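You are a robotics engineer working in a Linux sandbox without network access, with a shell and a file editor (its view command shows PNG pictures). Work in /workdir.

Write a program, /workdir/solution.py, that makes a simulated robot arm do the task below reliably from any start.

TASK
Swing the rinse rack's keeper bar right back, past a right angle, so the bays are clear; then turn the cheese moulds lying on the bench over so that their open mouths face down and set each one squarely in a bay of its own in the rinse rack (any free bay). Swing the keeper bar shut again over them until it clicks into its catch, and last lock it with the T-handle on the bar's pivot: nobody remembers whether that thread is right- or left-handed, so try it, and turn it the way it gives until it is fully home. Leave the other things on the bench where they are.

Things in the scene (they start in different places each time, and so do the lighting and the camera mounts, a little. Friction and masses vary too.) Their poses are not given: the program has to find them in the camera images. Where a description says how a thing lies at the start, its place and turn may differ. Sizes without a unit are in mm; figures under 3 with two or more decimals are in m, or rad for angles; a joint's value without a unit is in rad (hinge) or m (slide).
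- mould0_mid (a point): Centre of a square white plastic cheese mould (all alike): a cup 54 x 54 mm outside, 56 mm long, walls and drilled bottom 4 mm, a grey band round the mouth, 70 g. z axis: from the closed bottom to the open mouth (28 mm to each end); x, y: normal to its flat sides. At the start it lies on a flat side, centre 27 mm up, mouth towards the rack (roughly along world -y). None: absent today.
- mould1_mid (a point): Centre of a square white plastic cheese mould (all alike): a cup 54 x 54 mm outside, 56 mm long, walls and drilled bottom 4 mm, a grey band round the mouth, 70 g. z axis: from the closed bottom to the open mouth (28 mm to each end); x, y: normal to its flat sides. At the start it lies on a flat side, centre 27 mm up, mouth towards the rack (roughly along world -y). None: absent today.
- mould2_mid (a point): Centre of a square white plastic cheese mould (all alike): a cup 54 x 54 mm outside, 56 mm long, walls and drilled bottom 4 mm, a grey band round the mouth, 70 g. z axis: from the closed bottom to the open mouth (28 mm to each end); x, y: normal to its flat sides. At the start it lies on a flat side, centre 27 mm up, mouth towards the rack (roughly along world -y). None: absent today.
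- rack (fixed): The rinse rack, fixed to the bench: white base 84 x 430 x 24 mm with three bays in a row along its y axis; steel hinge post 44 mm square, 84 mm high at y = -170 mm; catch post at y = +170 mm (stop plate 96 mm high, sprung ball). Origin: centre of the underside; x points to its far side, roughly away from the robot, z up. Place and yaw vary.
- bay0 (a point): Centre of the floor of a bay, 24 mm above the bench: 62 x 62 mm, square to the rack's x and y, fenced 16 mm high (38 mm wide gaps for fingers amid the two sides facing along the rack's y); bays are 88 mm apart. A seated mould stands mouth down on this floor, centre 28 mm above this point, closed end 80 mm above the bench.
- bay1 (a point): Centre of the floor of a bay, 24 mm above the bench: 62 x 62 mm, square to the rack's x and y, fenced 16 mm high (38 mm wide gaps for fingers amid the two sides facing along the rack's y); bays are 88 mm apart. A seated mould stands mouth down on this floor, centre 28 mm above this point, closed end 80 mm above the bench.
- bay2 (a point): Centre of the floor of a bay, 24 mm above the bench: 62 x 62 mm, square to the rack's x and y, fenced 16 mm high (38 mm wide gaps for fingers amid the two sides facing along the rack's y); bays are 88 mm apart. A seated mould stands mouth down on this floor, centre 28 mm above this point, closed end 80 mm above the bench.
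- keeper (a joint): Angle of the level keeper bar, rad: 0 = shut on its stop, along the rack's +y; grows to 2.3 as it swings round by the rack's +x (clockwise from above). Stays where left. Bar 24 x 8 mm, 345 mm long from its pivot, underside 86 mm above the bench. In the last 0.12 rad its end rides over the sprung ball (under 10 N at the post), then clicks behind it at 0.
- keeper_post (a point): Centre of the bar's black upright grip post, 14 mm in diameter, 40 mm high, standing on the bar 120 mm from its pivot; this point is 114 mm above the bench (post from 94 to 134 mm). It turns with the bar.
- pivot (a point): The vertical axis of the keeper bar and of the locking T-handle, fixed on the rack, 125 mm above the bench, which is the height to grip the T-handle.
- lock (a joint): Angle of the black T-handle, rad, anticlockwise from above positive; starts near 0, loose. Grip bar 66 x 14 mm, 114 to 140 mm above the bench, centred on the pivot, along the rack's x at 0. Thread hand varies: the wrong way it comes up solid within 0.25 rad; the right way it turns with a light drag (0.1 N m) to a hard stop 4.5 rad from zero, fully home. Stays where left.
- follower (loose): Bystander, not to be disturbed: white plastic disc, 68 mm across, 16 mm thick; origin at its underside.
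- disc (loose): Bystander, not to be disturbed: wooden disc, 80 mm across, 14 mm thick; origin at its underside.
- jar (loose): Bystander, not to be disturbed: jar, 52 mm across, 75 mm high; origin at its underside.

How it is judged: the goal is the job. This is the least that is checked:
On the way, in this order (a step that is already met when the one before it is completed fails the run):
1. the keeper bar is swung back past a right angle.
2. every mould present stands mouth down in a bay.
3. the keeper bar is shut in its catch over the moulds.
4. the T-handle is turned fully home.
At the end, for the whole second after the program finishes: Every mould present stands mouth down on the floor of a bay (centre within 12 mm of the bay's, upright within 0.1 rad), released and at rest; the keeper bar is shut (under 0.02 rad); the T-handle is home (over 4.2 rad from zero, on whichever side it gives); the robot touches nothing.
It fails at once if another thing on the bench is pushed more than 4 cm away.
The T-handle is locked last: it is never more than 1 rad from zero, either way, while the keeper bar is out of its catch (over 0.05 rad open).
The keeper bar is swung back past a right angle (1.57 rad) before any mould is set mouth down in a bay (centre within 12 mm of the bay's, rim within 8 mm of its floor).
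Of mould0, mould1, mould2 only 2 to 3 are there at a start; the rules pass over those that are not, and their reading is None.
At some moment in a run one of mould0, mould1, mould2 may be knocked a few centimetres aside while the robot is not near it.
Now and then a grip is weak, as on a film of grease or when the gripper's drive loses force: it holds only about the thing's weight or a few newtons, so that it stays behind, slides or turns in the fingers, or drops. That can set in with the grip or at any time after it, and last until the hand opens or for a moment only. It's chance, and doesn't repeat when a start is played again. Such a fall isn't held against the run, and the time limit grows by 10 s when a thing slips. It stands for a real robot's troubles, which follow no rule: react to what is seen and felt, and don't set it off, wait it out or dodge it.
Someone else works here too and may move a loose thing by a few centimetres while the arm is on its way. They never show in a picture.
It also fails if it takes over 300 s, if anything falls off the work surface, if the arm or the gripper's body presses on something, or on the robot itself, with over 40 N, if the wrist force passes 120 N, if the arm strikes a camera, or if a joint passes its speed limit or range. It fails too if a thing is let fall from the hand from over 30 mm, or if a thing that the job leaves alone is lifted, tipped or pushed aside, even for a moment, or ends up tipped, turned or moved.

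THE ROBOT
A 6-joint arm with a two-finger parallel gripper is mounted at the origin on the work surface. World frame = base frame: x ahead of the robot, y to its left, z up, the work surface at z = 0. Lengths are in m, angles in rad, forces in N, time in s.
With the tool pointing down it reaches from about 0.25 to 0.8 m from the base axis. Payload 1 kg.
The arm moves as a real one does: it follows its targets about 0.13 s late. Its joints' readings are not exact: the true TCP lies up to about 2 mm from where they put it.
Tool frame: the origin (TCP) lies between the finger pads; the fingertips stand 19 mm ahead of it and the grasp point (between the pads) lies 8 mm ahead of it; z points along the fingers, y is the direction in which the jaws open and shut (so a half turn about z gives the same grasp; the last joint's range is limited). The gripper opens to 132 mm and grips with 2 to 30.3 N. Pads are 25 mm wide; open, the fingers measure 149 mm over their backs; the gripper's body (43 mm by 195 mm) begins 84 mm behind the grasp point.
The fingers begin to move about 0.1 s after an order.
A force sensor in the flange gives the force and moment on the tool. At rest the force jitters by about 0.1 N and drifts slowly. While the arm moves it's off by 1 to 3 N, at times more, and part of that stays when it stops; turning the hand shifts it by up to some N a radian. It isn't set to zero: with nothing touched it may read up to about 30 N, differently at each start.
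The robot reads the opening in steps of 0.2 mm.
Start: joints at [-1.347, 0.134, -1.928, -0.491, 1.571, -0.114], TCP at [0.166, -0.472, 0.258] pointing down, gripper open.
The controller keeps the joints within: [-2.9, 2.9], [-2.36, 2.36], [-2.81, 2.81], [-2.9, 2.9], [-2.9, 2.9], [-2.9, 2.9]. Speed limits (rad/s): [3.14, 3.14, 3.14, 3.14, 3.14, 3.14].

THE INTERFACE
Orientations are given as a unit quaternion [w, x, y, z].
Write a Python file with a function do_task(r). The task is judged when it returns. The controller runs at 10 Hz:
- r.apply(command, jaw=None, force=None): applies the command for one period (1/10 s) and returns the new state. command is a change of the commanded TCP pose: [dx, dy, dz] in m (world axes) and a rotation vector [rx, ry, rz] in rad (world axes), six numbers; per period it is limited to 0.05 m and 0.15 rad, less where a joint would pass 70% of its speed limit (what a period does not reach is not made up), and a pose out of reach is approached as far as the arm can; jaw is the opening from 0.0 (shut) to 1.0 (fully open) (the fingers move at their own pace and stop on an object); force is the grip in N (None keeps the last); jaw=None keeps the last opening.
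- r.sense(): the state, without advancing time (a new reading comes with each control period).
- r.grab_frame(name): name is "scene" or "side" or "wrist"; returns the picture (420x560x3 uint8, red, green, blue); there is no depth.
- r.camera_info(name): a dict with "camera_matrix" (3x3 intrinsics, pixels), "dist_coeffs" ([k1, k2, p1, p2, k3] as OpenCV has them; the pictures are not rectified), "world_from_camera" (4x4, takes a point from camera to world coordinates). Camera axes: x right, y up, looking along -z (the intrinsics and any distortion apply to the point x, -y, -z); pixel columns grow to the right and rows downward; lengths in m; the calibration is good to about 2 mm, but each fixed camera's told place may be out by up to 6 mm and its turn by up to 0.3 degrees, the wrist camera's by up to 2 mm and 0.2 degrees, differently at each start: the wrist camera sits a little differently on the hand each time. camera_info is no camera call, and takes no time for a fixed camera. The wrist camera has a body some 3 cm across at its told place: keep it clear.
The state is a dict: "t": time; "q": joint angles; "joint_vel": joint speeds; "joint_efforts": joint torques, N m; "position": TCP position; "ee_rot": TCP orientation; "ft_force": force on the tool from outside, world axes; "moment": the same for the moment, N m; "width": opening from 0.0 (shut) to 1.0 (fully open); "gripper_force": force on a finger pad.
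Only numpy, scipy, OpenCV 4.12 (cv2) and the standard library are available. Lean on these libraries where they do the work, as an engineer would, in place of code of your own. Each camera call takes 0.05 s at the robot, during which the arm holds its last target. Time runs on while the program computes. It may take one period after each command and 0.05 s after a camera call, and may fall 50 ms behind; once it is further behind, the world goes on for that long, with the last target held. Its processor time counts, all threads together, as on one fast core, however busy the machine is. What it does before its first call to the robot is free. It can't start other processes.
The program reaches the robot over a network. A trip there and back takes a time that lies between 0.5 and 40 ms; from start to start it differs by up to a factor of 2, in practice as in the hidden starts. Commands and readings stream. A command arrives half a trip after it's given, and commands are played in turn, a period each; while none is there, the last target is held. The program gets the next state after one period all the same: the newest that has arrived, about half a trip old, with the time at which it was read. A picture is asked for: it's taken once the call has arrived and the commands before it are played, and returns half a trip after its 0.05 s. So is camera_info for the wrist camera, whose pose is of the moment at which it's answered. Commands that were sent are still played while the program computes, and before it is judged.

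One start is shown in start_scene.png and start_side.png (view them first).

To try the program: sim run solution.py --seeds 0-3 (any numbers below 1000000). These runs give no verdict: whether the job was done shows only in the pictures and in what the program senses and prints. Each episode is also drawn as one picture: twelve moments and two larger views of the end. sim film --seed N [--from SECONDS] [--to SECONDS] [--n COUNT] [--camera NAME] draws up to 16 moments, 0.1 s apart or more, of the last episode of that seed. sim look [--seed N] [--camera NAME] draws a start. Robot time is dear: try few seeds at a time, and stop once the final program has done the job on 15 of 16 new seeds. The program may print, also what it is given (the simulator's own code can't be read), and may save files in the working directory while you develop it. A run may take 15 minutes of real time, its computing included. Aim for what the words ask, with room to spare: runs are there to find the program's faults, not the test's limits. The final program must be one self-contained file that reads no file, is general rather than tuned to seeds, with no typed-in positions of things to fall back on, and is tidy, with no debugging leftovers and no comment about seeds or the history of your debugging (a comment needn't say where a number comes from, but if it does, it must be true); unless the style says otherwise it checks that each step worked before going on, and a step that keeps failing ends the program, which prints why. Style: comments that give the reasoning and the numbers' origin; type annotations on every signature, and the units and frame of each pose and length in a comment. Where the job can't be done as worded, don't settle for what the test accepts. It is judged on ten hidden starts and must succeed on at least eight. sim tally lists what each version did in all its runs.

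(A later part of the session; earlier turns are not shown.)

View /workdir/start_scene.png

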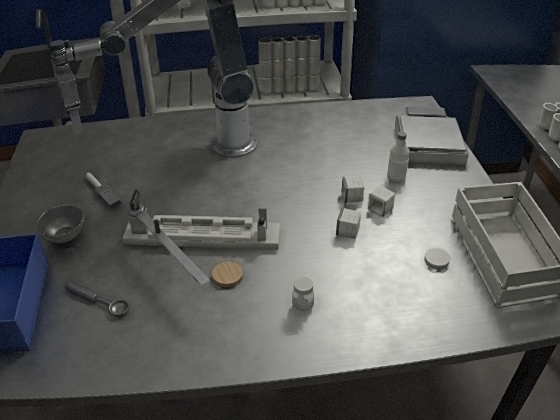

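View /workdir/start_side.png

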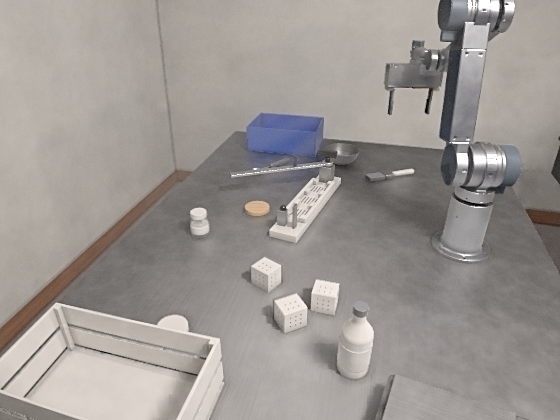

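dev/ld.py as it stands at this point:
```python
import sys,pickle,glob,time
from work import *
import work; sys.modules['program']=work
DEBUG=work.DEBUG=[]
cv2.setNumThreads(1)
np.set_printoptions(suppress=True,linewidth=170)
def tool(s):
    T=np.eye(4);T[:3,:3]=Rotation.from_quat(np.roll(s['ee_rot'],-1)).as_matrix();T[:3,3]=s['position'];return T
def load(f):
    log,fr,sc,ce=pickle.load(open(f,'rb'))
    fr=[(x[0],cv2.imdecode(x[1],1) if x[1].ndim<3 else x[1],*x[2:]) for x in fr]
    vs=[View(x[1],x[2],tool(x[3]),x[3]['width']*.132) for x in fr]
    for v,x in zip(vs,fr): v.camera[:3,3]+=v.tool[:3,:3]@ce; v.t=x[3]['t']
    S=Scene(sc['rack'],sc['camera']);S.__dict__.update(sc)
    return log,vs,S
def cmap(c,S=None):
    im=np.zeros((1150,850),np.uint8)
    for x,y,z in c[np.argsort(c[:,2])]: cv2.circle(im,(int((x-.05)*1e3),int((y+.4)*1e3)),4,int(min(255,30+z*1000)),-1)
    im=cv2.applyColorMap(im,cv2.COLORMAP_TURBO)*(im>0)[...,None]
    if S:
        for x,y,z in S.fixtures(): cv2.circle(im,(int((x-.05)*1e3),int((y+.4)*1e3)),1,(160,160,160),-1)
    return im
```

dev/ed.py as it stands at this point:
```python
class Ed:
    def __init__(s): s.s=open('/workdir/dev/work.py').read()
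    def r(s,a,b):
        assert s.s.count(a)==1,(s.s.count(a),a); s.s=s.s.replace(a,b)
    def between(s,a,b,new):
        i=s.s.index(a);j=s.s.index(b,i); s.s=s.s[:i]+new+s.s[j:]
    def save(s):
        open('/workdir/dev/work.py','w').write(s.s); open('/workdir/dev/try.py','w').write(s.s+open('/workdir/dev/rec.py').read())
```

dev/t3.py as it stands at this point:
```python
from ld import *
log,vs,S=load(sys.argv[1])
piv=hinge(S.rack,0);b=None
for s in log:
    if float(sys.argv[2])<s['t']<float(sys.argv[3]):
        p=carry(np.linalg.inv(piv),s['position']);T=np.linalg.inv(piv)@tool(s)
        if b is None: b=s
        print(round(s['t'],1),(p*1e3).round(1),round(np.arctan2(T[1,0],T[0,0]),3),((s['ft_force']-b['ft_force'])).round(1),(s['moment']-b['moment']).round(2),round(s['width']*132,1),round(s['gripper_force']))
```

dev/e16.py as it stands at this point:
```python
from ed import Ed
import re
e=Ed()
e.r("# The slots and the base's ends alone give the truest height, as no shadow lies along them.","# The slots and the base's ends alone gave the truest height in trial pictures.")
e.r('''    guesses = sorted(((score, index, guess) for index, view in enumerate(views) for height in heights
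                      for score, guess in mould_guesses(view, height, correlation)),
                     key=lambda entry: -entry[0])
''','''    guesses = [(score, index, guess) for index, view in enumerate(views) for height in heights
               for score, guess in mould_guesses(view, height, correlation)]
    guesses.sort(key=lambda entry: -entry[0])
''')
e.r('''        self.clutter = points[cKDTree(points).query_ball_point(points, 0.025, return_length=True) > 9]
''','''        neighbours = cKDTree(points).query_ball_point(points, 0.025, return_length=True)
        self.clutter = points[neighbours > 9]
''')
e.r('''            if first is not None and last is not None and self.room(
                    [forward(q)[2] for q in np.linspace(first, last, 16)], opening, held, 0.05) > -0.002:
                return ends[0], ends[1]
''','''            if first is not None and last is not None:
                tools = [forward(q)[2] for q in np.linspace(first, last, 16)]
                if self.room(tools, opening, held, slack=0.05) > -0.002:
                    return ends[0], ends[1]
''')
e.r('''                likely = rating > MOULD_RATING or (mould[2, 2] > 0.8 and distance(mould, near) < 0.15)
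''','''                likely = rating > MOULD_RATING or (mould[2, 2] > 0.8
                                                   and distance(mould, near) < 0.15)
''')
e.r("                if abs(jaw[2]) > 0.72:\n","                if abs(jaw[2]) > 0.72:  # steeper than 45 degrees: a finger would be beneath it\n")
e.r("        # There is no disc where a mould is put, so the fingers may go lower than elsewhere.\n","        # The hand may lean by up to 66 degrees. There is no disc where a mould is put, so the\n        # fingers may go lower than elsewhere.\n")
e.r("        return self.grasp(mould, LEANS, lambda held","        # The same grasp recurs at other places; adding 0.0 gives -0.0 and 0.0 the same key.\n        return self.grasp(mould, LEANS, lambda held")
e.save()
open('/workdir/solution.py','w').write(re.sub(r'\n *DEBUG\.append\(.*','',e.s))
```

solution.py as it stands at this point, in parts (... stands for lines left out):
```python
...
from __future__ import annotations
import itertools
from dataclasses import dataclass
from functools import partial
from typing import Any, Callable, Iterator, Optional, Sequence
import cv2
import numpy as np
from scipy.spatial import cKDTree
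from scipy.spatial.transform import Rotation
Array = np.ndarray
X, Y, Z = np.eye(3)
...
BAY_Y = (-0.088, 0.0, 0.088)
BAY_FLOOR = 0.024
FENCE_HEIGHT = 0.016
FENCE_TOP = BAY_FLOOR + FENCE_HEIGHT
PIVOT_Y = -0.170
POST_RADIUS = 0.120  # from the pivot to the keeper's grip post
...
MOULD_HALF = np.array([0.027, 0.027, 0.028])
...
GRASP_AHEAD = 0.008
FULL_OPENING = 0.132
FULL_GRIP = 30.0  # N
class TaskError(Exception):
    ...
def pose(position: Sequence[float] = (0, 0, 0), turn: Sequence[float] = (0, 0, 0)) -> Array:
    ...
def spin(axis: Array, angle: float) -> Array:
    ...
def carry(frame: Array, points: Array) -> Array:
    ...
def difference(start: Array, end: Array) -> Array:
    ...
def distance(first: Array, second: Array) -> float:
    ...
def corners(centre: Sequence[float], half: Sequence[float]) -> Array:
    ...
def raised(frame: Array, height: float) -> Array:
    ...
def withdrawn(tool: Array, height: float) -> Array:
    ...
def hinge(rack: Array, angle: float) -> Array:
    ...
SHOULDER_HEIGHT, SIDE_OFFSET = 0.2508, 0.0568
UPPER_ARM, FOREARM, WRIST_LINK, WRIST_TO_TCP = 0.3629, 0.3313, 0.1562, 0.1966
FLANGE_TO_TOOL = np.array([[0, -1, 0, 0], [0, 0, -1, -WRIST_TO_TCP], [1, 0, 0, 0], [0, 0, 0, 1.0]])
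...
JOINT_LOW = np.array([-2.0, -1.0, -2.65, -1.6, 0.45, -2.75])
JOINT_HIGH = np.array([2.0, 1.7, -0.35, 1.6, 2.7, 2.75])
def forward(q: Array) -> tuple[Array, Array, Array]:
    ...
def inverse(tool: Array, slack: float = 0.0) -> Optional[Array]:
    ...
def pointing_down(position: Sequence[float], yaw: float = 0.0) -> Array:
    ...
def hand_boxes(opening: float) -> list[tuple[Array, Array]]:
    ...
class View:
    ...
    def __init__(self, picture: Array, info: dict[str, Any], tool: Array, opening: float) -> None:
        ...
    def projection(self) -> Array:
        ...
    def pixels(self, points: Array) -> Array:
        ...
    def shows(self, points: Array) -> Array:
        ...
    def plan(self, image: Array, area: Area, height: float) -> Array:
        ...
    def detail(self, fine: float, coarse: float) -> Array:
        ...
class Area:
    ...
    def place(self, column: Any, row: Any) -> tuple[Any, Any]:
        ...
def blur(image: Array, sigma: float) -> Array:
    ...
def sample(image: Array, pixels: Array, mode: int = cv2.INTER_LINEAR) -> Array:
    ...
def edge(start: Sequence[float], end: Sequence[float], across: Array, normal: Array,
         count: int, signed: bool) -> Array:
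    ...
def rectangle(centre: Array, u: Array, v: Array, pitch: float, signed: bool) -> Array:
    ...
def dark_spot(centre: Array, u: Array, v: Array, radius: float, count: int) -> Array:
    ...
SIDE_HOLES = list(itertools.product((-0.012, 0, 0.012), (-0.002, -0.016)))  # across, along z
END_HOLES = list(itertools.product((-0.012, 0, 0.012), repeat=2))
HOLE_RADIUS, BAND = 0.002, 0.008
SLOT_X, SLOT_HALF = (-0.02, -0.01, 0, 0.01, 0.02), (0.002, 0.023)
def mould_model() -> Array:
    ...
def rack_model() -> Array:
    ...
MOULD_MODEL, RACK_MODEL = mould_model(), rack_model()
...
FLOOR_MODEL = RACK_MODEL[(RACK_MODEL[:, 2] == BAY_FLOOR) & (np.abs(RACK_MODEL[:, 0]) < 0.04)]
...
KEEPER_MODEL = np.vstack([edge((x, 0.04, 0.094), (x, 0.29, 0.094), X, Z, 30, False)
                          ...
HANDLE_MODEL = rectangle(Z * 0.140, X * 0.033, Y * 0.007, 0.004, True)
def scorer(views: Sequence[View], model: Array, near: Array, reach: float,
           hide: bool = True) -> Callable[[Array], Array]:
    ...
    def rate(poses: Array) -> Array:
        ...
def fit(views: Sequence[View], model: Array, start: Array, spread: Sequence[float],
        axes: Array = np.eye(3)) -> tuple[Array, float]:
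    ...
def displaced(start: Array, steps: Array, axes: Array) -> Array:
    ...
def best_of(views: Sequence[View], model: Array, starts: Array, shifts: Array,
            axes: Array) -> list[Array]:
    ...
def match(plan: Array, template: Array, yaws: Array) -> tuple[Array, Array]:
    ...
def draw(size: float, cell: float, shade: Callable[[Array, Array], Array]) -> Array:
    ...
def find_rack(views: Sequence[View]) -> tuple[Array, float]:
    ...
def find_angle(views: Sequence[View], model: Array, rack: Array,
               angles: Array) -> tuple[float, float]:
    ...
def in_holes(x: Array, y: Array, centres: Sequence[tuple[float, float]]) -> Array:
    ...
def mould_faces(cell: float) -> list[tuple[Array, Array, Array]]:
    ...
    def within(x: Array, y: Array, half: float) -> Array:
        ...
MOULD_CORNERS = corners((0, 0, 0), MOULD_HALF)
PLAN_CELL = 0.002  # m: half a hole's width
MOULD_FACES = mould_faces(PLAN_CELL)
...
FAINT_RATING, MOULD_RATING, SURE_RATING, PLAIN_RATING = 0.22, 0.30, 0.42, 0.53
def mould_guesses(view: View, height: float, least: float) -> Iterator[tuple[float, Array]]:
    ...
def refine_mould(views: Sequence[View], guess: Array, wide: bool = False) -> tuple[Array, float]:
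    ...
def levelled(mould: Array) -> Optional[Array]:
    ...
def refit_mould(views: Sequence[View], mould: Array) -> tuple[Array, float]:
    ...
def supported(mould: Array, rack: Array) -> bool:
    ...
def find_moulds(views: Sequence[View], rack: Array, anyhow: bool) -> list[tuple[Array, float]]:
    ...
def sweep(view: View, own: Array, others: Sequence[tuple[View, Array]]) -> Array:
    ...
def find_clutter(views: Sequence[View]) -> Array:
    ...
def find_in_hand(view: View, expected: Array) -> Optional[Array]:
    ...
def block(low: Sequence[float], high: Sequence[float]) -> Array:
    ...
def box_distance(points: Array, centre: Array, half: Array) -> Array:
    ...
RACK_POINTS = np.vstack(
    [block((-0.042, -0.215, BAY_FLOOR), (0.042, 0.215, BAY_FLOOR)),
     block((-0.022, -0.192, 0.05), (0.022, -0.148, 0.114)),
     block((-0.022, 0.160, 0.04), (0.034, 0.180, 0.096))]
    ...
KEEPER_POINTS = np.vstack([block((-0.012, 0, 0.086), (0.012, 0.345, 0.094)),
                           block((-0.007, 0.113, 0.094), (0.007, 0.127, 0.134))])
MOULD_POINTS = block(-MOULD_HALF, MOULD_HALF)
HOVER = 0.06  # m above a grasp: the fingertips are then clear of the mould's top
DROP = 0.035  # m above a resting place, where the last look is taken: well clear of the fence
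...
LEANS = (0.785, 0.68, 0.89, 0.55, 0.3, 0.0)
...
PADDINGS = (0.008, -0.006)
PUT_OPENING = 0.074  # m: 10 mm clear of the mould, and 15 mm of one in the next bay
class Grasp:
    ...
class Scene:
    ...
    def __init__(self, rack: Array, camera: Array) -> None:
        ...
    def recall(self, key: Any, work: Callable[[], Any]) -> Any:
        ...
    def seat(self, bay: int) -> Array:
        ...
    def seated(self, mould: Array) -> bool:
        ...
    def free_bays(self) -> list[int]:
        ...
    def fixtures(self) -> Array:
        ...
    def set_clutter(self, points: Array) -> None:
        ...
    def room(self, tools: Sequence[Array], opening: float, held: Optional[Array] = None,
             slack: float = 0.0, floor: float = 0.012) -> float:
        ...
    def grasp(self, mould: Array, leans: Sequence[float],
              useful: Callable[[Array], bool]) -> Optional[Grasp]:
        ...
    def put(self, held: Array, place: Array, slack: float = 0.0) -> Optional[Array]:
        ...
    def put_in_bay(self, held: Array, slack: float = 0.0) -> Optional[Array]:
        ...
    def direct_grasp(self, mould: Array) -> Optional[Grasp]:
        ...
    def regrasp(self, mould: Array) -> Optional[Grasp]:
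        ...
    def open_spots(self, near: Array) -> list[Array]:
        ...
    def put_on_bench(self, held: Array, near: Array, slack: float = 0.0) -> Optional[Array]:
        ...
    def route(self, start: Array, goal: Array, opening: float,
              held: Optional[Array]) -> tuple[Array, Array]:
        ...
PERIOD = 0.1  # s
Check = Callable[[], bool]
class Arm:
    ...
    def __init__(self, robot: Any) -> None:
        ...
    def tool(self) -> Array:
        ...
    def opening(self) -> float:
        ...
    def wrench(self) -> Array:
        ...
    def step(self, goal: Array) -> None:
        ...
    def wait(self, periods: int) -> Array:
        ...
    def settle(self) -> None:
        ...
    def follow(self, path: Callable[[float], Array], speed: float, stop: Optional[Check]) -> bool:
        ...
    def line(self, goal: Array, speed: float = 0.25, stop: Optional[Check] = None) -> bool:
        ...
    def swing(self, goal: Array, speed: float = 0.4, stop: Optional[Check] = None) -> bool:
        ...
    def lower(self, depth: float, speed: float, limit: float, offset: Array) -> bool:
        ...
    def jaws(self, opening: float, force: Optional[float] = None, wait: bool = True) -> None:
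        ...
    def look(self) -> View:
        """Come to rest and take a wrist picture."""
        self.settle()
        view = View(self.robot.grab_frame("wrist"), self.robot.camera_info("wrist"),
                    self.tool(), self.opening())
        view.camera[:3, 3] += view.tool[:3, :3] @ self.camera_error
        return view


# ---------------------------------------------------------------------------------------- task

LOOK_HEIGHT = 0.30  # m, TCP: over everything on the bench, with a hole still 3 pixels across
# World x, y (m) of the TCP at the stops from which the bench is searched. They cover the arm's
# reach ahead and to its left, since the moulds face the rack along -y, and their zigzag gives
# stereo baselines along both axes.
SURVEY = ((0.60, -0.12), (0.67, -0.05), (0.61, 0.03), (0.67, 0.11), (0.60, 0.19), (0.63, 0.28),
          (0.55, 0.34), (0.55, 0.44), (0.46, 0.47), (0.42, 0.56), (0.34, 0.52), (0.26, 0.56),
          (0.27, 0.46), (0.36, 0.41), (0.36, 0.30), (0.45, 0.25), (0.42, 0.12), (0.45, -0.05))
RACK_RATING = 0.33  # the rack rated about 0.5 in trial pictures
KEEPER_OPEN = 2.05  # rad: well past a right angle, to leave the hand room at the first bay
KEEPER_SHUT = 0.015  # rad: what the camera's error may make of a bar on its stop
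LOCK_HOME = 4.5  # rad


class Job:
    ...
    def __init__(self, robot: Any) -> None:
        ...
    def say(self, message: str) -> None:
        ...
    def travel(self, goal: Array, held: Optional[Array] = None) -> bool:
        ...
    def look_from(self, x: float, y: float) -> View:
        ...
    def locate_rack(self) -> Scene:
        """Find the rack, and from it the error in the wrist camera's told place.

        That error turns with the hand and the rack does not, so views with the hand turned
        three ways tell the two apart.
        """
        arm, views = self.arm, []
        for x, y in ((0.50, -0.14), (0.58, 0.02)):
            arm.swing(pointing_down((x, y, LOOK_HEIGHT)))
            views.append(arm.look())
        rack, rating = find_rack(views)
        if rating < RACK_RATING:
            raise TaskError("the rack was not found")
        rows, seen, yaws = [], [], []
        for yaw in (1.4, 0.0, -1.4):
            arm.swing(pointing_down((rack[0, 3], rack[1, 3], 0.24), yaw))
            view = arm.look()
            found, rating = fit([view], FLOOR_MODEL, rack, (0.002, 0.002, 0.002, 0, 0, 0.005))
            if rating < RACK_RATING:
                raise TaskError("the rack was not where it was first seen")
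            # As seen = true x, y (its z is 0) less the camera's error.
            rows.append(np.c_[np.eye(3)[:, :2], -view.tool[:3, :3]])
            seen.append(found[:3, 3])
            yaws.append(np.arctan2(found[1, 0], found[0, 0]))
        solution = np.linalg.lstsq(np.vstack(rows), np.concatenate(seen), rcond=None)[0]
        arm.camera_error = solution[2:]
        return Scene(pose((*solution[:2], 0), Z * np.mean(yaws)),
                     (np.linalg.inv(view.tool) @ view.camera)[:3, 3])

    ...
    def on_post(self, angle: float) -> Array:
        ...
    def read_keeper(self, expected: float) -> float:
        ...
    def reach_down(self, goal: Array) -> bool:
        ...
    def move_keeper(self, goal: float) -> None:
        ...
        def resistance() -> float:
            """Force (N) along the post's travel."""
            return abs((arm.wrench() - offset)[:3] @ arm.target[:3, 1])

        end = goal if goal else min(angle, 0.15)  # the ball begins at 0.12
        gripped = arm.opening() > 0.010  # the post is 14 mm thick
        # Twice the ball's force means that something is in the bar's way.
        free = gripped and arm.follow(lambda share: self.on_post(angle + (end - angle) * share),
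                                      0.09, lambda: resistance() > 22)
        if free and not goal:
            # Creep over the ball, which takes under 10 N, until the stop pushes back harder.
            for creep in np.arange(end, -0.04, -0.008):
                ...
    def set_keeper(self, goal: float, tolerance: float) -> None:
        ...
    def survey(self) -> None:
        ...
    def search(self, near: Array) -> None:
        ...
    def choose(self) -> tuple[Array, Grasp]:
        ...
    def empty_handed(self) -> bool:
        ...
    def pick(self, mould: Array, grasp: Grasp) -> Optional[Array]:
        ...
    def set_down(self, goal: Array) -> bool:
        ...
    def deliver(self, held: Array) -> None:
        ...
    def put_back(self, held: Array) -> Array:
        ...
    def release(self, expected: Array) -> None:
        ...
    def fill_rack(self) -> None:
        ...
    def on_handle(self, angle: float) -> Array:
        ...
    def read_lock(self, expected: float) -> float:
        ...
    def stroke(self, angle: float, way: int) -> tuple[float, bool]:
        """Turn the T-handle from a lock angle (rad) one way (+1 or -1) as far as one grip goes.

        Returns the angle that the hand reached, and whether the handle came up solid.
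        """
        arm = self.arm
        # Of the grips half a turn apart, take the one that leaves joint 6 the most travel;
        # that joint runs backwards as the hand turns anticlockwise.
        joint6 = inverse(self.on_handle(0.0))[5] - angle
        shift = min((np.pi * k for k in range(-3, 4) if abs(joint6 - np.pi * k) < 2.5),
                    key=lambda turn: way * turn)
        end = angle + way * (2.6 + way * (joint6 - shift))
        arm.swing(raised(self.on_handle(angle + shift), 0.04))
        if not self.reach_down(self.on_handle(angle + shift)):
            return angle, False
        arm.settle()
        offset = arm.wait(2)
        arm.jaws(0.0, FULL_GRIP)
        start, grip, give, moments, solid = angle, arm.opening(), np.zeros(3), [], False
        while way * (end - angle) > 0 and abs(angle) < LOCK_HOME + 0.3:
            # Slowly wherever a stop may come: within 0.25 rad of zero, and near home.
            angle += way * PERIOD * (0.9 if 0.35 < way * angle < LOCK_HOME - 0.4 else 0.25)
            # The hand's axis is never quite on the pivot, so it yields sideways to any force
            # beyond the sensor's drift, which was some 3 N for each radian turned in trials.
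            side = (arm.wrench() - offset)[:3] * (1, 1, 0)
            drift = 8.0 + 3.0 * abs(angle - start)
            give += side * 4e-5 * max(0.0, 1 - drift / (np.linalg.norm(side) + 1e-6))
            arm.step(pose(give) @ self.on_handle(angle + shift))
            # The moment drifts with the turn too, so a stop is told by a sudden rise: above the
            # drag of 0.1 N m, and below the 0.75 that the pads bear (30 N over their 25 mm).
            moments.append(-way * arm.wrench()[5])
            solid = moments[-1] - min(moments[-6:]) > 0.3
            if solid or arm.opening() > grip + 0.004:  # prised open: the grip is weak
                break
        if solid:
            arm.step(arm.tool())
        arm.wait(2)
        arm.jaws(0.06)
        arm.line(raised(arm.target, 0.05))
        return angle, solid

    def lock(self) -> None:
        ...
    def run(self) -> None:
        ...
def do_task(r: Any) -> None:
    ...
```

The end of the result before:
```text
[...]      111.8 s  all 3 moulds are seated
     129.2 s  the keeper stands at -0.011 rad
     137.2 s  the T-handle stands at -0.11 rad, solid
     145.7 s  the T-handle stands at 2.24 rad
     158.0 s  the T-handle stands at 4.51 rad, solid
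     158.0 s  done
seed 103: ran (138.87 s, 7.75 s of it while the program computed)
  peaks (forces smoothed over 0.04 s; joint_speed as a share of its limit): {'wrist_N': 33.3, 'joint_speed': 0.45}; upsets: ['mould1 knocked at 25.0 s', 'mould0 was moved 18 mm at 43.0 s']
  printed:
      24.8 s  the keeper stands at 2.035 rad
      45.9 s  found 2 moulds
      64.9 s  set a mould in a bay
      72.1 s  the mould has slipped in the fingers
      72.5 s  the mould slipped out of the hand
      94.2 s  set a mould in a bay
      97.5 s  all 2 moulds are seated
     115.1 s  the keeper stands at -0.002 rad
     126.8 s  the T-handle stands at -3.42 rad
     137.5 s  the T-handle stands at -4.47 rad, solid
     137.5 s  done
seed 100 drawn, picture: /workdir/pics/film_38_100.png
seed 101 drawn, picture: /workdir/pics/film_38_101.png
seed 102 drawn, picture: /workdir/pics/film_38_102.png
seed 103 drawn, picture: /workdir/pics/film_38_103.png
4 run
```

```bash
cd /workdir; sim run dev/try.py --seeds 101 | tee dev/log.txt; f=$(grep -o 'dev/data/run.*pkl' dev/log.txt); cat > dev/t11.py <<'E'
from ld import *
log,fr,sc,ce=pickle.load(open(sys.argv[1],'rb'))
vs=[View(cv2.imdecode(x[1],1),x[2],tool(x[3]),.132) for x in fr]
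r,s=find_rack(vs);print(difference(np.eye(4),r),s)
ims=[]
for v,x in zip(vs,fr):
    im=cv2.imdecode(x[1],1)[...,::-1].copy()
    for p in v.pixels(carry(r,RACK_MODEL[:,:3])): cv2.circle(im,tuple(map(int,p)),0,(0,0,255))
    ims.append(im)
cv2.imwrite('dev/a.png',cv2.resize(np.hstack(ims),None,fx=1.5,fy=1.5))
E
python3 dev/t11.py $f
```

View /workdir/dev/a.png

```text
seed 101: ran (5.87 s, 0.46 s of it while the program computed)
  peaks (forces smoothed over 0.04 s; joint_speed as a share of its limit): {'wrist_N': 0.82, 'joint_speed': 0.24}
  printed:
    stopped: the rack was not found
    /workdir/dev/data/run_1657746.pkl
seed 101 drawn, picture: /workdir/pics/film_39_101.png
1 run
[0.42286182 0.01482227 0.         0.         0.         0.03832466] 0.30701331417189887
```

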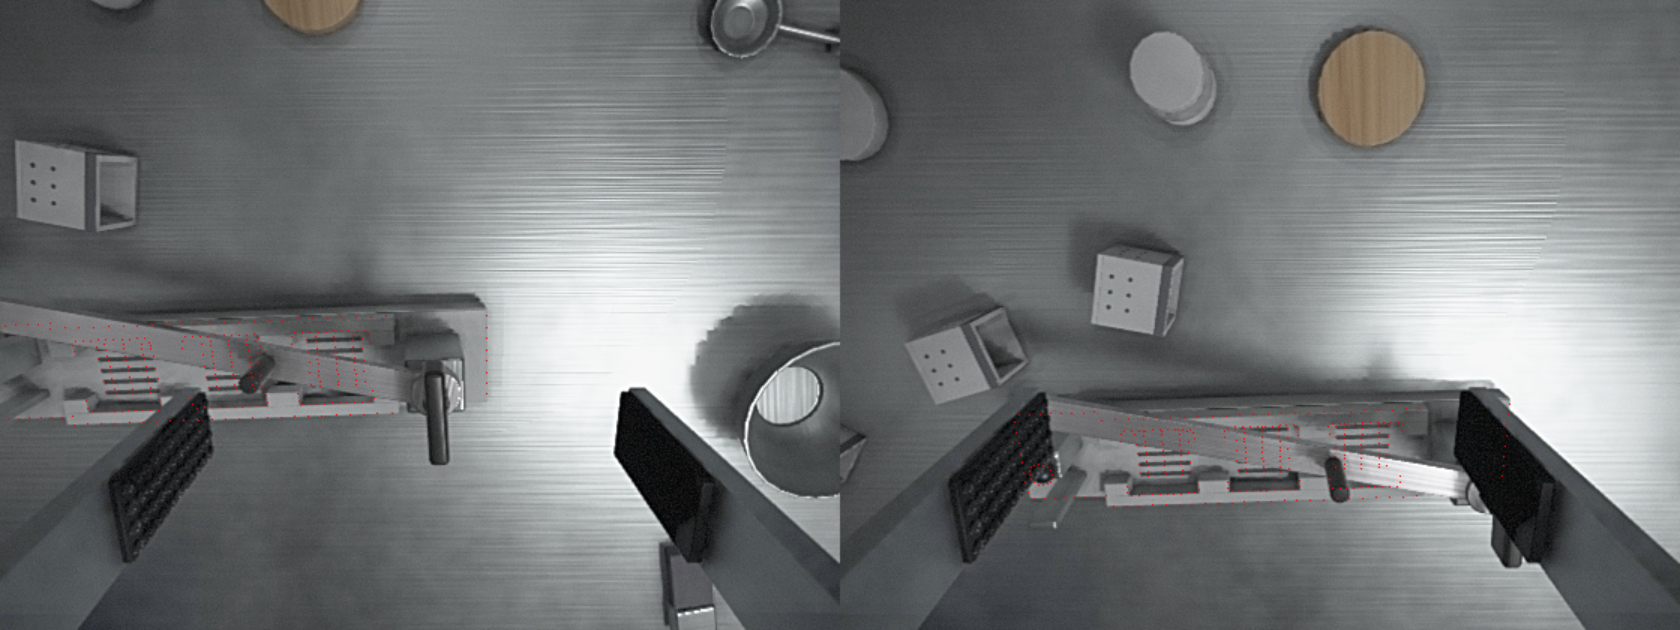

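```bash
cd /workdir; cat > dev/e17.py <<'E'
from ed import Ed
import re
e=Ed()
e.between("        for x, y in ((0.50, -0.14), (0.58, 0.02)):","            # As seen = true",'''        for x, y in ((0.50, -0.14), (0.55, 0.02), (0.38, -0.04)):
            arm.swing(pointing_down((x, y, LOOK_HEIGHT)))
            views.append(arm.look())
        rack, rating = find_rack(views)
        if rating < RACK_RATING:
            raise TaskError("the rack was not found")
        camera = (np.linalg.inv(views[0].tool) @ views[0].camera)[:3, 3]
        for yaw in (1.4, 0.0, -1.4):
            # From 30 mm to the near side, the camera sees under a keeper that is nearly shut.
            x = rack[0, 3] - 0.03 - camera[0] * np.cos(yaw)
            arm.swing(pointing_down((x, rack[1, 3], 0.24), yaw))
            views.append(arm.look())
        rack, _ = find_rack(views)
        rows, seen, yaws = [], [], []
        for view in views[-3:]:
            found, rating = fit([view], FLOOR_MODEL, rack, (0.002, 0.002, 0.002, 0, 0, 0.005))
            if rating < RACK_RATING:
                raise TaskError("the rack was not where it was first seen")
''')
e.r('''        return Scene(pose((*solution[:2], 0), Z * np.mean(yaws)),
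                     (np.linalg.inv(view.tool) @ view.camera)[:3, 3])''','''        return Scene(pose((*solution[:2], 0), Z * np.mean(yaws)), camera + arm.camera_error)''')
e.r("RACK_RATING = 0.33  # the rack rated about 0.5 in trial pictures","RACK_RATING = 0.2  # in trial pictures it rated about 0.5, or 0.3 when half hidden by the keeper")
e.save()
open('/workdir/solution.py','w').write(re.sub(r'\n *DEBUG\.append\(.*','',e.s))
E
python3 dev/e17.py; sim run dev/try.py --seeds 101 | grep -vE '^ +(hover 0.[56]|there 0.[56]|lock|hand 0.[567])'
```

```text
seed 101: ran (192.74 s, 8.24 s of it while the program computed)
  peaks (forces smoothed over 0.04 s; joint_speed as a share of its limit): {'wrist_N': 39.74, 'joint_speed': 0.44}; upsets: ['mould0 knocked at 32.5 s']
  printed:
           cal [423.9  17.5   0.3  -1.3  -0.6] [ 0.2 -0.1 -0.3 -0.1  0.3  0.1 -0.1 -0.2  0.2] [0.0399 0.0397 0.0392]
           keeper -0.22600000000000026 0.438128012197989
           keeper -2.0200000000000022 0.3823489436396846
      29.2 s  the keeper stands at 2.020 rad
      49.8 s  found 3 moulds
           set 0.0006 [-3.06  2.08 14.61  0.04  2.14 -0.29]
           released 0.47 [1.3 0.4 0.9 0.  0.  1.2]
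      69.8 s  set a mould in a bay
           set 0.0009 [-1.78 -0.9   9.33 -0.47  0.6  -0.03]
           released 0.64 [ 0.3  0.6 -0.9 -0.   0.  10.2]
      82.3 s  set a mould down to grasp it another way
           set 0.0008 [-0.8   1.52  8.9  -0.06  1.18 -0.1 ]
           released 0.47 [ 0.3  0.4  0.5 -0.  -0.  -1.6]
      96.2 s  set a mould in a bay
           set 0.001 [-1.21 -0.71  7.32 -0.05  0.49  0.04]
           released 0.62 [-0.   0.1  1.1  0.   0.  -3. ]
     108.8 s  set a mould down to grasp it another way
           set 0.0005 [-2.21  0.05 13.   -0.26  1.94 -0.02]
           released 0.47 [ 0.7  0.5  0.7  0.   0.  -3.2]
     127.2 s  set a mould in a bay
     130.5 s  all 3 moulds are seated
           keeper -2.017000000000002 0.38969410790337455
           keeper 0.004999999999999963 0.46533545741328486
     148.2 s  the keeper stands at -0.005 rad
     156.1 s  the T-handle stands at -0.12 rad, solid
     164.6 s  the T-handle stands at 2.14 rad
     173.5 s  the T-handle stands at 2.49 rad, solid
     178.7 s  the T-handle stands at 2.84 rad, solid
     183.9 s  the T-handle stands at 3.20 rad, solid
     191.3 s  the T-handle stands at 4.51 rad, solid
     191.3 s  done
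    /workdir/dev/data/run_1657746.pkl
seed 101 drawn, picture: /workdir/pics/film_40_101.png
1 run
```

```bash
cd /workdir; python3 dev/t3.py dev/data/run_1657746.pkl 170.3 172.6; echo; python3 dev/t3.py dev/data/run_1657746.pkl 175.8 177.6;echo; python3 dev/t3.py dev/data/run_1657746.pkl 186 190.4
```

```text
170.3 [  0.1  -0.6 139.7] -0.999 [0. 0. 0.] [0. 0. 0.] 59.9 0
170.4 [ -0.1  -0.4 136.6] -0.999 [ 0.5  0.2 -0.8] [-0.    0.   -0.01] 59.9 0
170.5 [ -0.1  -0.4 135.7] -0.999 [ 0.   0.6 -0.1] [ 0.   -0.01 -0.02] 59.9 0
170.6 [  0.   -0.5 135.8] -0.999 [-0.3  0.8 -0.1] [-0.   -0.   -0.01] 59.9 0
170.7 [  0.1  -0.5 135.8] -0.999 [ 0.1  0.7 -0.1] [ 0. -0. -0.] 59.9 0
170.8 [  0.1  -0.5 135.8] -0.999 [-0.2  0.8 -0.3] [-0.    0.   -0.01] 59.9 0
170.9 [  0.1  -0.5 135.8] -0.999 [-0.1  0.8 -0.2] [ 0. -0. -0.] 59.9 0
171.0 [  0.1  -0.5 135.8] -0.999 [-0.1  0.8 -0.2] [ 0.    0.   -0.01] 45.1 0
171.1 [  0.1  -0.5 135.8] -0.999 [0.1 0.6 0.1] [ 0.   -0.   -0.01] 22.0 0
171.2 [ -0.2  -0.8 135.8] -0.999 [-5.7  1.5  6.1] [0.22 1.06 0.01] 13.9 30
171.3 [ -0.2  -0.8 135.8] -0.999 [-5.7  1.4  6.3] [0.2  1.05 0.01] 13.9 30
171.4 [ -0.2  -0.8 135.8] -0.983 [-5.8  2.   5.6] [ 0.25  0.97 -0.14] 13.9 30
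171.5 [ -0.2  -0.7 135.8] -0.917 [-3.5  2.4  4.1] [ 0.44  0.57 -0.2 ] 13.9 30
171.6 [ -0.1  -0.7 135.8] -0.833 [-2.1  2.3  3.4] [ 0.45  0.35 -0.29] 13.9 30
171.7 [ -0.   -0.6 135.8] -0.745 [-1.7  1.7  1.3] [ 0.45  0.17 -0.39] 13.9 30
171.8 [  0.1  -0.5 135.8] -0.655 [-0.1  1.4  0.9] [ 0.45  0.03 -0.5 ] 13.9 30
171.9 [  0.1  -0.4 135.8] -0.605 [-0.3  2.2  0.3] [ 0.51 -0.02 -0.52] 13.9 30
172.0 [  0.1  -0.4 135.8] -0.633 [-0.7  1.1  0.7] [ 0.4   0.1  -0.32] 13.9 30
172.1 [  0.1  -0.4 135.8] -0.648 [-1.3  1.6  0.7] [ 0.33  0.15 -0.28] 13.9 30
172.2 [  0.1  -0.5 135.8] -0.653 [-1.4  1.4  0.6] [ 0.32  0.21 -0.28] 13.9 30
172.3 [  0.1  -0.8 136. ] -0.654 [-1.1 -1.  -0.2] [ 0.01  0.04 -0.37] 28.9 0
172.4 [  0.1  -0.8 136. ] -0.654 [-1.1 -0.8 -0.3] [ 0.01  0.04 -0.37] 51.6 0
172.5 [  0.1  -0.8 136. ] -0.654 [-1.2 -0.8 -0.4] [ 0.01  0.04 -0.36] 59.0 0

175.9 [  0.1  -0.3 135.8] -0.649 [0. 0. 0.] [0. 0. 0.] 59.9 0
176.0 [  0.1  -0.5 135.8] -0.65 [-0.   0.  -0.1] [-0.   -0.01 -0.  ] 59.9 0
176.1 [  0.   -0.6 135.8] -0.65 [-0.1 -0.1 -0.1] [ 0.   -0.   -0.01] 59.9 0
176.2 [  0.   -0.6 135.8] -0.65 [ 0.  -0.  -0.1] [ 0. -0. -0.] 45.1 0
176.3 [  0.   -0.6 135.8] -0.65 [ 0.1 -0.   0. ] [ 0.01 -0.   -0.  ] 22.0 0
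176.4 [  0.1  -0.5 135.8] -0.65 [ 1.8  1.  -0.8] [ 0.05 -0.17  0.06] 13.9 30
176.5 [  0.1  -0.5 135.8] -0.65 [ 1.9  1.2 -0.7] [ 0.05 -0.18  0.06] 13.9 30
176.6 [  0.1  -0.5 135.8] -0.632 [ 2.1  0.9 -1.2] [ 0.15 -0.26 -0.15] 13.9 30
176.7 [  0.2  -0.4 135.8] -0.566 [ 2.   1.9 -0.9] [ 0.27 -0.4  -0.23] 13.9 30
176.8 [  0.2  -0.3 135.8] -0.482 [ 2.5  1.4 -2.1] [ 0.33 -0.45 -0.31] 13.9 30
176.9 [  0.3  -0.2 135.8] -0.394 [ 3.4  2.2 -1.5] [ 0.42 -0.42 -0.4 ] 13.9 30
177.0 [  0.3  -0.1 135.8] -0.304 [ 3.   2.5 -1. ] [ 0.53 -0.34 -0.49] 13.9 30
177.1 [  0.4  -0.  135.8] -0.253 [2.1 2.4 0. ] [ 0.51 -0.21 -0.51] 13.9 30
177.2 [  0.4  -0.  135.8] -0.28 [ 1.3  1.6 -0.6] [ 0.33 -0.09 -0.29] 13.9 30
177.3 [  0.4  -0.  135.8] -0.296 [ 1.1  1.2 -0.4] [ 0.25 -0.07 -0.28] 13.9 30
177.4 [  0.4  -0.1 135.8] -0.3 [ 0.9  1.1 -1.2] [ 0.25  0.01 -0.28] 13.9 30
177.5 [  0.3  -0.8 136. ] -0.304 [-0.3 -1.7 -0.6] [ 0.01  0.04 -0.35] 28.9 0

186.0 [ -0.1  -0.5 135.7] 0.059 [0. 0. 0.] [0. 0. 0.] 59.9 0
186.1 [  0.   -0.5 135.8] 0.059 [0.1 0.2 0.1] [-0.   -0.01  0.01] 59.9 0
186.2 [  0.1  -0.6 135.8] 0.059 [0.1 0.3 0.2] [-0.    0.01  0.  ] 59.9 0
186.3 [  0.1  -0.6 135.8] 0.059 [0.2 0.3 0. ] [-0.    0.    0.01] 59.9 0
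186.4 [  0.1  -0.6 135.8] 0.059 [ 0.2  0.3 -0.1] [-0.    0.    0.01] 59.9 0
186.5 [  0.1  -0.6 135.8] 0.059 [0.  0.4 0.1] [ 0. -0.  0.] 45.1 0
186.6 [  0.1  -0.6 135.8] 0.059 [ 0.2  0.2 -0.1] [0.   0.   0.01] 22.0 0
186.7 [  0.1   0.3 135.7] 0.059 [-8.6 12.3 16.7] [2.12 1.64 0.01] 13.9 30
186.8 [  0.1   0.3 135.7] 0.059 [-8.5 12.4 16.9] [2.14 1.65 0.01] 13.9 30
186.9 [  0.1   0.3 135.7] 0.077 [-8.4 12.9 17.9] [ 2.26  1.71 -0.14] 13.9 30
187.0 [  0.1   0.4 135.7] 0.142 [-9.1 14.1 18.9] [ 2.47  1.95 -0.17] 13.9 30
187.1 [  0.1   0.5 135.7] 0.226 [-10.4  14.1  20.7] [ 2.58  2.12 -0.23] 13.9 30
187.2 [  0.1   0.6 135.6] 0.314 [-11.3  15.1  23.7] [ 2.76  2.41 -0.28] 13.9 30
187.3 [  0.    0.7 135.7] 0.404 [-9.3 12.9 23.7] [ 2.65  2.16 -0.34] 13.9 30
187.4 [ -0.    0.8 135.7] 0.493 [-6.8 13.2 21.5] [ 2.51  1.88 -0.38] 13.9 30
187.5 [ -0.1   0.9 135.7] 0.583 [-5.4 12.1 19.8] [ 2.45  1.74 -0.41] 13.9 30
187.6 [ -0.2   1.  135.7] 0.673 [-5.  11.  20.1] [ 2.44  1.74 -0.42] 13.9 30
187.7 [ -0.3   1.  135.7] 0.763 [-5.4 11.6 19.7] [ 2.47  1.81 -0.44] 13.9 30
187.8 [ -0.3   1.1 135.7] 0.853 [-5.6 11.5 20.8] [ 2.55  1.95 -0.45] 13.9 30
187.9 [ -0.4   1.2 135.7] 0.929 [-5.1 11.8 20.9] [ 2.57  1.97 -0.43] 13.9 30
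188.0 [ -0.4   1.2 135.7] 0.972 [-4.9 11.  21.4] [ 2.58  1.98 -0.43] 13.9 30
188.1 [ -0.5   1.2 135.7] 1.001 [-5.  11.8 20.6] [ 2.57  1.99 -0.42] 13.9 30
188.2 [ -0.5   1.2 135.7] 1.027 [-4.3 11.6 20.5] [ 2.58  2.   -0.42] 13.9 30
188.3 [ -0.5   1.2 135.7] 1.052 [-4.4 11.7 20.2] [ 2.56  2.01 -0.41] 13.9 30
188.4 [ -0.6   1.2 135.7] 1.077 [-4.5 11.7 21.4] [ 2.57  2.02 -0.41] 13.9 30
188.5 [ -0.6   1.3 135.7] 1.102 [-3.8 11.7 20.8] [ 2.56  2.04 -0.42] 13.9 30
188.6 [ -0.6   1.3 135.7] 1.127 [-4.6 10.3 20.7] [ 2.29  2.2  -0.41] 13.9 30
188.7 [ -0.6   1.3 135.7] 1.152 [-5.2  9.6 20.6] [ 2.31  2.24 -0.4 ] 13.9 30
188.8 [ -0.6   1.3 135.7] 1.177 [-4.9 10.6 21.2] [ 2.32  2.32 -0.38] 13.9 30
188.9 [ -0.7   1.3 135.7] 1.202 [-5.2 10.6 22.1] [ 2.34  2.39 -0.37] 13.9 30
189.0 [ -0.7   1.3 135.7] 1.227 [-5.9 10.2 22.1] [ 2.35  2.47 -0.37] 13.9 30
189.1 [ -0.7   1.3 135.7] 1.252 [-5.5 10.1 21.8] [ 2.36  2.56 -0.36] 13.9 30
189.2 [ -0.7   1.4 135.6] 1.277 [-5.9 10.6 22. ] [ 2.39  2.56 -0.34] 13.9 30
189.3 [ -0.7   1.4 135.6] 1.302 [-6.6 11.  22.9] [ 2.44  2.71 -0.33] 13.9 30
189.4 [ -0.8   1.4 135.6] 1.327 [-6.9 10.8 24.1] [ 2.48  2.85 -0.33] 13.9 30
189.5 [ -0.8   1.4 135.6] 1.352 [-7.5 10.9 25.2] [ 2.49  3.   -0.31] 13.9 30
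189.6 [ -0.8   1.4 135.6] 1.374 [-4.7 10.2 21.1] [ 2.36  2.38 -1.02] 14.1 30
189.7 [ -0.8   1.4 135.6] 1.387 [-4.4  8.7 18.8] [ 2.15  2.05 -1.13] 14.3 31
189.8 [ -0.8   1.4 135.6] 1.381 [-5.7  5.6 20. ] [ 1.57  2.34 -1.  ] 14.1 31
189.9 [ -0.8   1.4 135.6] 1.377 [-6.2  4.9 19.9] [ 1.37  2.46 -0.91] 14.1 30
190.0 [ -0.8   1.4 135.6] 1.375 [-6.1  4.7 20.3] [ 1.32  2.49 -0.88] 14.1 30
190.1 [ -1.1   1.2 135.3] 1.375 [ 5.3 -4.3 -0.4] [-0.14  0.03 -0.18] 29.2 0
190.2 [ -1.4   1.  135.1] 1.375 [ 5.5 -4.2 -0.6] [-0.14  0.06 -0.19] 51.8 0
190.3 [ -1.5   1.1 135. ] 1.374 [ 5.2 -4.3 -0.6] [-0.12  0.04 -0.2 ] 59.0 0
```

```bash
cd /workdir; cat > dev/e18.py <<'E'
from ed import Ed
import re
e=Ed()
e.between("            # The moment drifts with the turn too","            if solid or arm.opening()",'''            # The moment drifts with the turn too, so a stop is told by a sudden rise. In trials
            # a stop gave 0.7 N m or more in two periods, and drag plus drift at most 0.25.
            moments.append(-way * arm.wrench()[5])
            solid = moments[-1] - min(moments[-3:]) > 0.35
''')
e.r("the sensor's drift, which was some 3 N for each radian turned in trials.","the sensor's drift, which is a few N for each radian turned.")
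e.r("            for creep in np.arange","            offset = arm.wait(3)  # the sensor's offset has shifted as the hand turned\n            for creep in np.arange")
e.save()
open('/workdir/solution.py','w').write(re.sub(r'\n *DEBUG\.append\(.*','',e.s))
E
python3 dev/e18.py; awk 'length>100' solution.py; md5sum solution.py; sim run solution.py --seeds 200-207 | tee dev/f1.txt | grep -v 'printed\|drawn'
```

```text
8c6f48f9ad270f8f2cfddb7f711ff781  solution.py
seed 200: ran (183.99 s, 7.97 s of it while the program computed)
  peaks (forces smoothed over 0.04 s; joint_speed as a share of its limit): {'wrist_N': 28.14, 'joint_speed': 0.45}
      26.9 s  the keeper stands at 2.008 rad
      47.6 s  found 3 moulds
      68.1 s  set a mould in a bay
      84.8 s  set a mould in a bay
     118.8 s  set a mould down to grasp it another way
     137.6 s  set a mould in a bay
     141.9 s  all 3 moulds are seated
     159.8 s  the keeper stands at -0.005 rad
     171.2 s  the T-handle stands at -2.97 rad
     182.6 s  the T-handle stands at -4.50 rad, solid
     182.6 s  done
seed 201: ran (226.28 s, 20.35 s of it while the program computed)
  peaks (forces smoothed over 0.04 s; joint_speed as a share of its limit): {'wrist_N': 28.32, 'joint_speed': 0.45}; upsets: ['mould1 knocked at 11.5 s']
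      29.1 s  the keeper stands at 2.005 rad
      50.0 s  found 3 moulds
      68.2 s  set a mould down to grasp it another way
      75.6 s  the mould slipped out of the hand
      98.3 s  set a mould in a bay
     110.2 s  set a mould down to grasp it another way
     124.5 s  set a mould in a bay
     144.9 s  set a mould down to grasp it another way
     166.3 s  set a mould down to grasp it another way
     180.3 s  set a mould in a bay
     184.7 s  all 3 moulds are seated
     202.3 s  the keeper stands at -0.005 rad
     213.8 s  the T-handle stands at -3.15 rad
     224.9 s  the T-handle stands at -4.49 rad, solid
     224.9 s  done
seed 202: ran (136.7 s, 8.66 s of it while the program computed)
  peaks (forces smoothed over 0.04 s; joint_speed as a share of its limit): {'wrist_N': 35.25, 'joint_speed': 0.43}; upsets: ['mould0 knocked at 36.0 s']
      28.3 s  the keeper stands at 2.023 rad
      49.2 s  found 2 moulds
      69.3 s  set a mould in a bay
      85.1 s  set a mould in a bay
      88.5 s  all 2 moulds are seated
     106.8 s  the keeper stands at -0.005 rad
     114.6 s  the T-handle stands at -0.13 rad, solid
     122.9 s  the T-handle stands at 1.97 rad
     135.3 s  the T-handle stands at 4.49 rad, solid
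     135.3 s  done
seed 203: ran (147.94 s, 10.27 s of it while the program computed)
  peaks (forces smoothed over 0.04 s; joint_speed as a share of its limit): {'wrist_N': 30.46, 'joint_speed': 0.47}; upsets: ['mould1 knocked at 15.7 s', 'mould0 was moved 23 mm at 69.3 s']
      26.9 s  the keeper stands at 2.023 rad
      47.7 s  found 2 moulds
      67.2 s  set a mould in a bay
      70.4 s  the mould could not be taken where it was expected
      87.8 s  set a mould down to grasp it another way
     102.1 s  set a mould in a bay
     105.5 s  all 2 moulds are seated
     123.9 s  the keeper stands at -0.002 rad
     135.3 s  the T-handle stands at -3.07 rad
     146.6 s  the T-handle stands at -4.50 rad, solid
     146.6 s  done
seed 204: ran (132.22 s, 7.91 s of it while the program computed)
  peaks (forces smoothed over 0.04 s; joint_speed as a share of its limit): {'wrist_N': 27.83, 'joint_speed': 0.48}; upsets: ['mould0 knocked at 25.5 s']
      28.3 s  the keeper stands at 2.005 rad
      49.0 s  found 2 moulds
      69.5 s  set a mould in a bay
      86.7 s  set a mould in a bay
      90.2 s  all 2 moulds are seated
     108.3 s  the keeper stands at -0.005 rad
     119.3 s  the T-handle stands at -2.85 rad
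     130.9 s  the T-handle stands at -4.51 rad, solid
     130.9 s  done
seed 205: ran (140.25 s, 10.65 s of it while the program computed)
  peaks (forces smoothed over 0.04 s; joint_speed as a share of its limit): {'wrist_N': 30.78, 'joint_speed': 0.48}; upsets: ['mould0 knocked at 14.4 s', 'mould0 was moved 21 mm at 54.8 s']
      27.1 s  the keeper stands at 2.026 rad
      48.0 s  found 2 moulds
      68.9 s  set a mould in a bay
      72.2 s  the mould could not be taken where it was expected
      94.1 s  set a mould in a bay
      97.4 s  all 2 moulds are seated
     116.0 s  the keeper stands at -0.005 rad
     127.6 s  the T-handle stands at -3.14 rad
     138.9 s  the T-handle stands at -4.50 rad, solid
     138.9 s  done
seed 206: ran (209.18 s, 16.06 s of it while the program computed)
  peaks (forces smoothed over 0.04 s; joint_speed as a share of its limit): {'wrist_N': 32.67, 'joint_speed': 0.46}; upsets: ['mould0 was moved 22 mm at 56.2 s', 'mould1 knocked at 64.0 s']
      28.5 s  the keeper stands at 1.996 rad
      49.3 s  found 3 moulds
      57.7 s  the mould could not be taken where it was expected
      76.6 s  set a mould down to grasp it another way
      90.8 s  set a mould in a bay
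     103.9 s  set a mould down to grasp it another way
     118.3 s  set a mould in a bay
     123.4 s  the mould could not be taken where it was expected
     143.7 s  set a mould down to grasp it another way
     157.9 s  set a mould in a bay
     161.2 s  all 3 moulds are seated
     179.1 s  the keeper stands at -0.008 rad
     186.9 s  the T-handle stands at -0.11 rad, solid
     195.7 s  the T-handle stands at 2.32 rad
     207.8 s  the T-handle stands at 4.51 rad, solid
     207.8 s  done
seed 207: ran (162.9 s, 9.78 s of it while the program computed)
  peaks (forces smoothed over 0.04 s; joint_speed as a share of its limit): {'wrist_N': 43.2, 'joint_speed': 0.44}; upsets: ['mould0 was moved 16 mm at 35.6 s', 'mould1 knocked at 49.1 s']
      28.2 s  the keeper stands at 2.020 rad
      48.9 s  found 3 moulds
      57.5 s  the mould could not be taken where it was expected
      80.0 s  set a mould in a bay
      96.2 s  set a mould in a bay
     111.8 s  set a mould in a bay
     115.0 s  all 3 moulds are seated
     133.2 s  the keeper stands at -0.002 rad
     140.8 s  the T-handle stands at -0.13 rad, solid
     149.2 s  the T-handle stands at 2.07 rad
     161.5 s  the T-handle stands at 4.50 rad, solid
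     161.5 s  done
8 run
```

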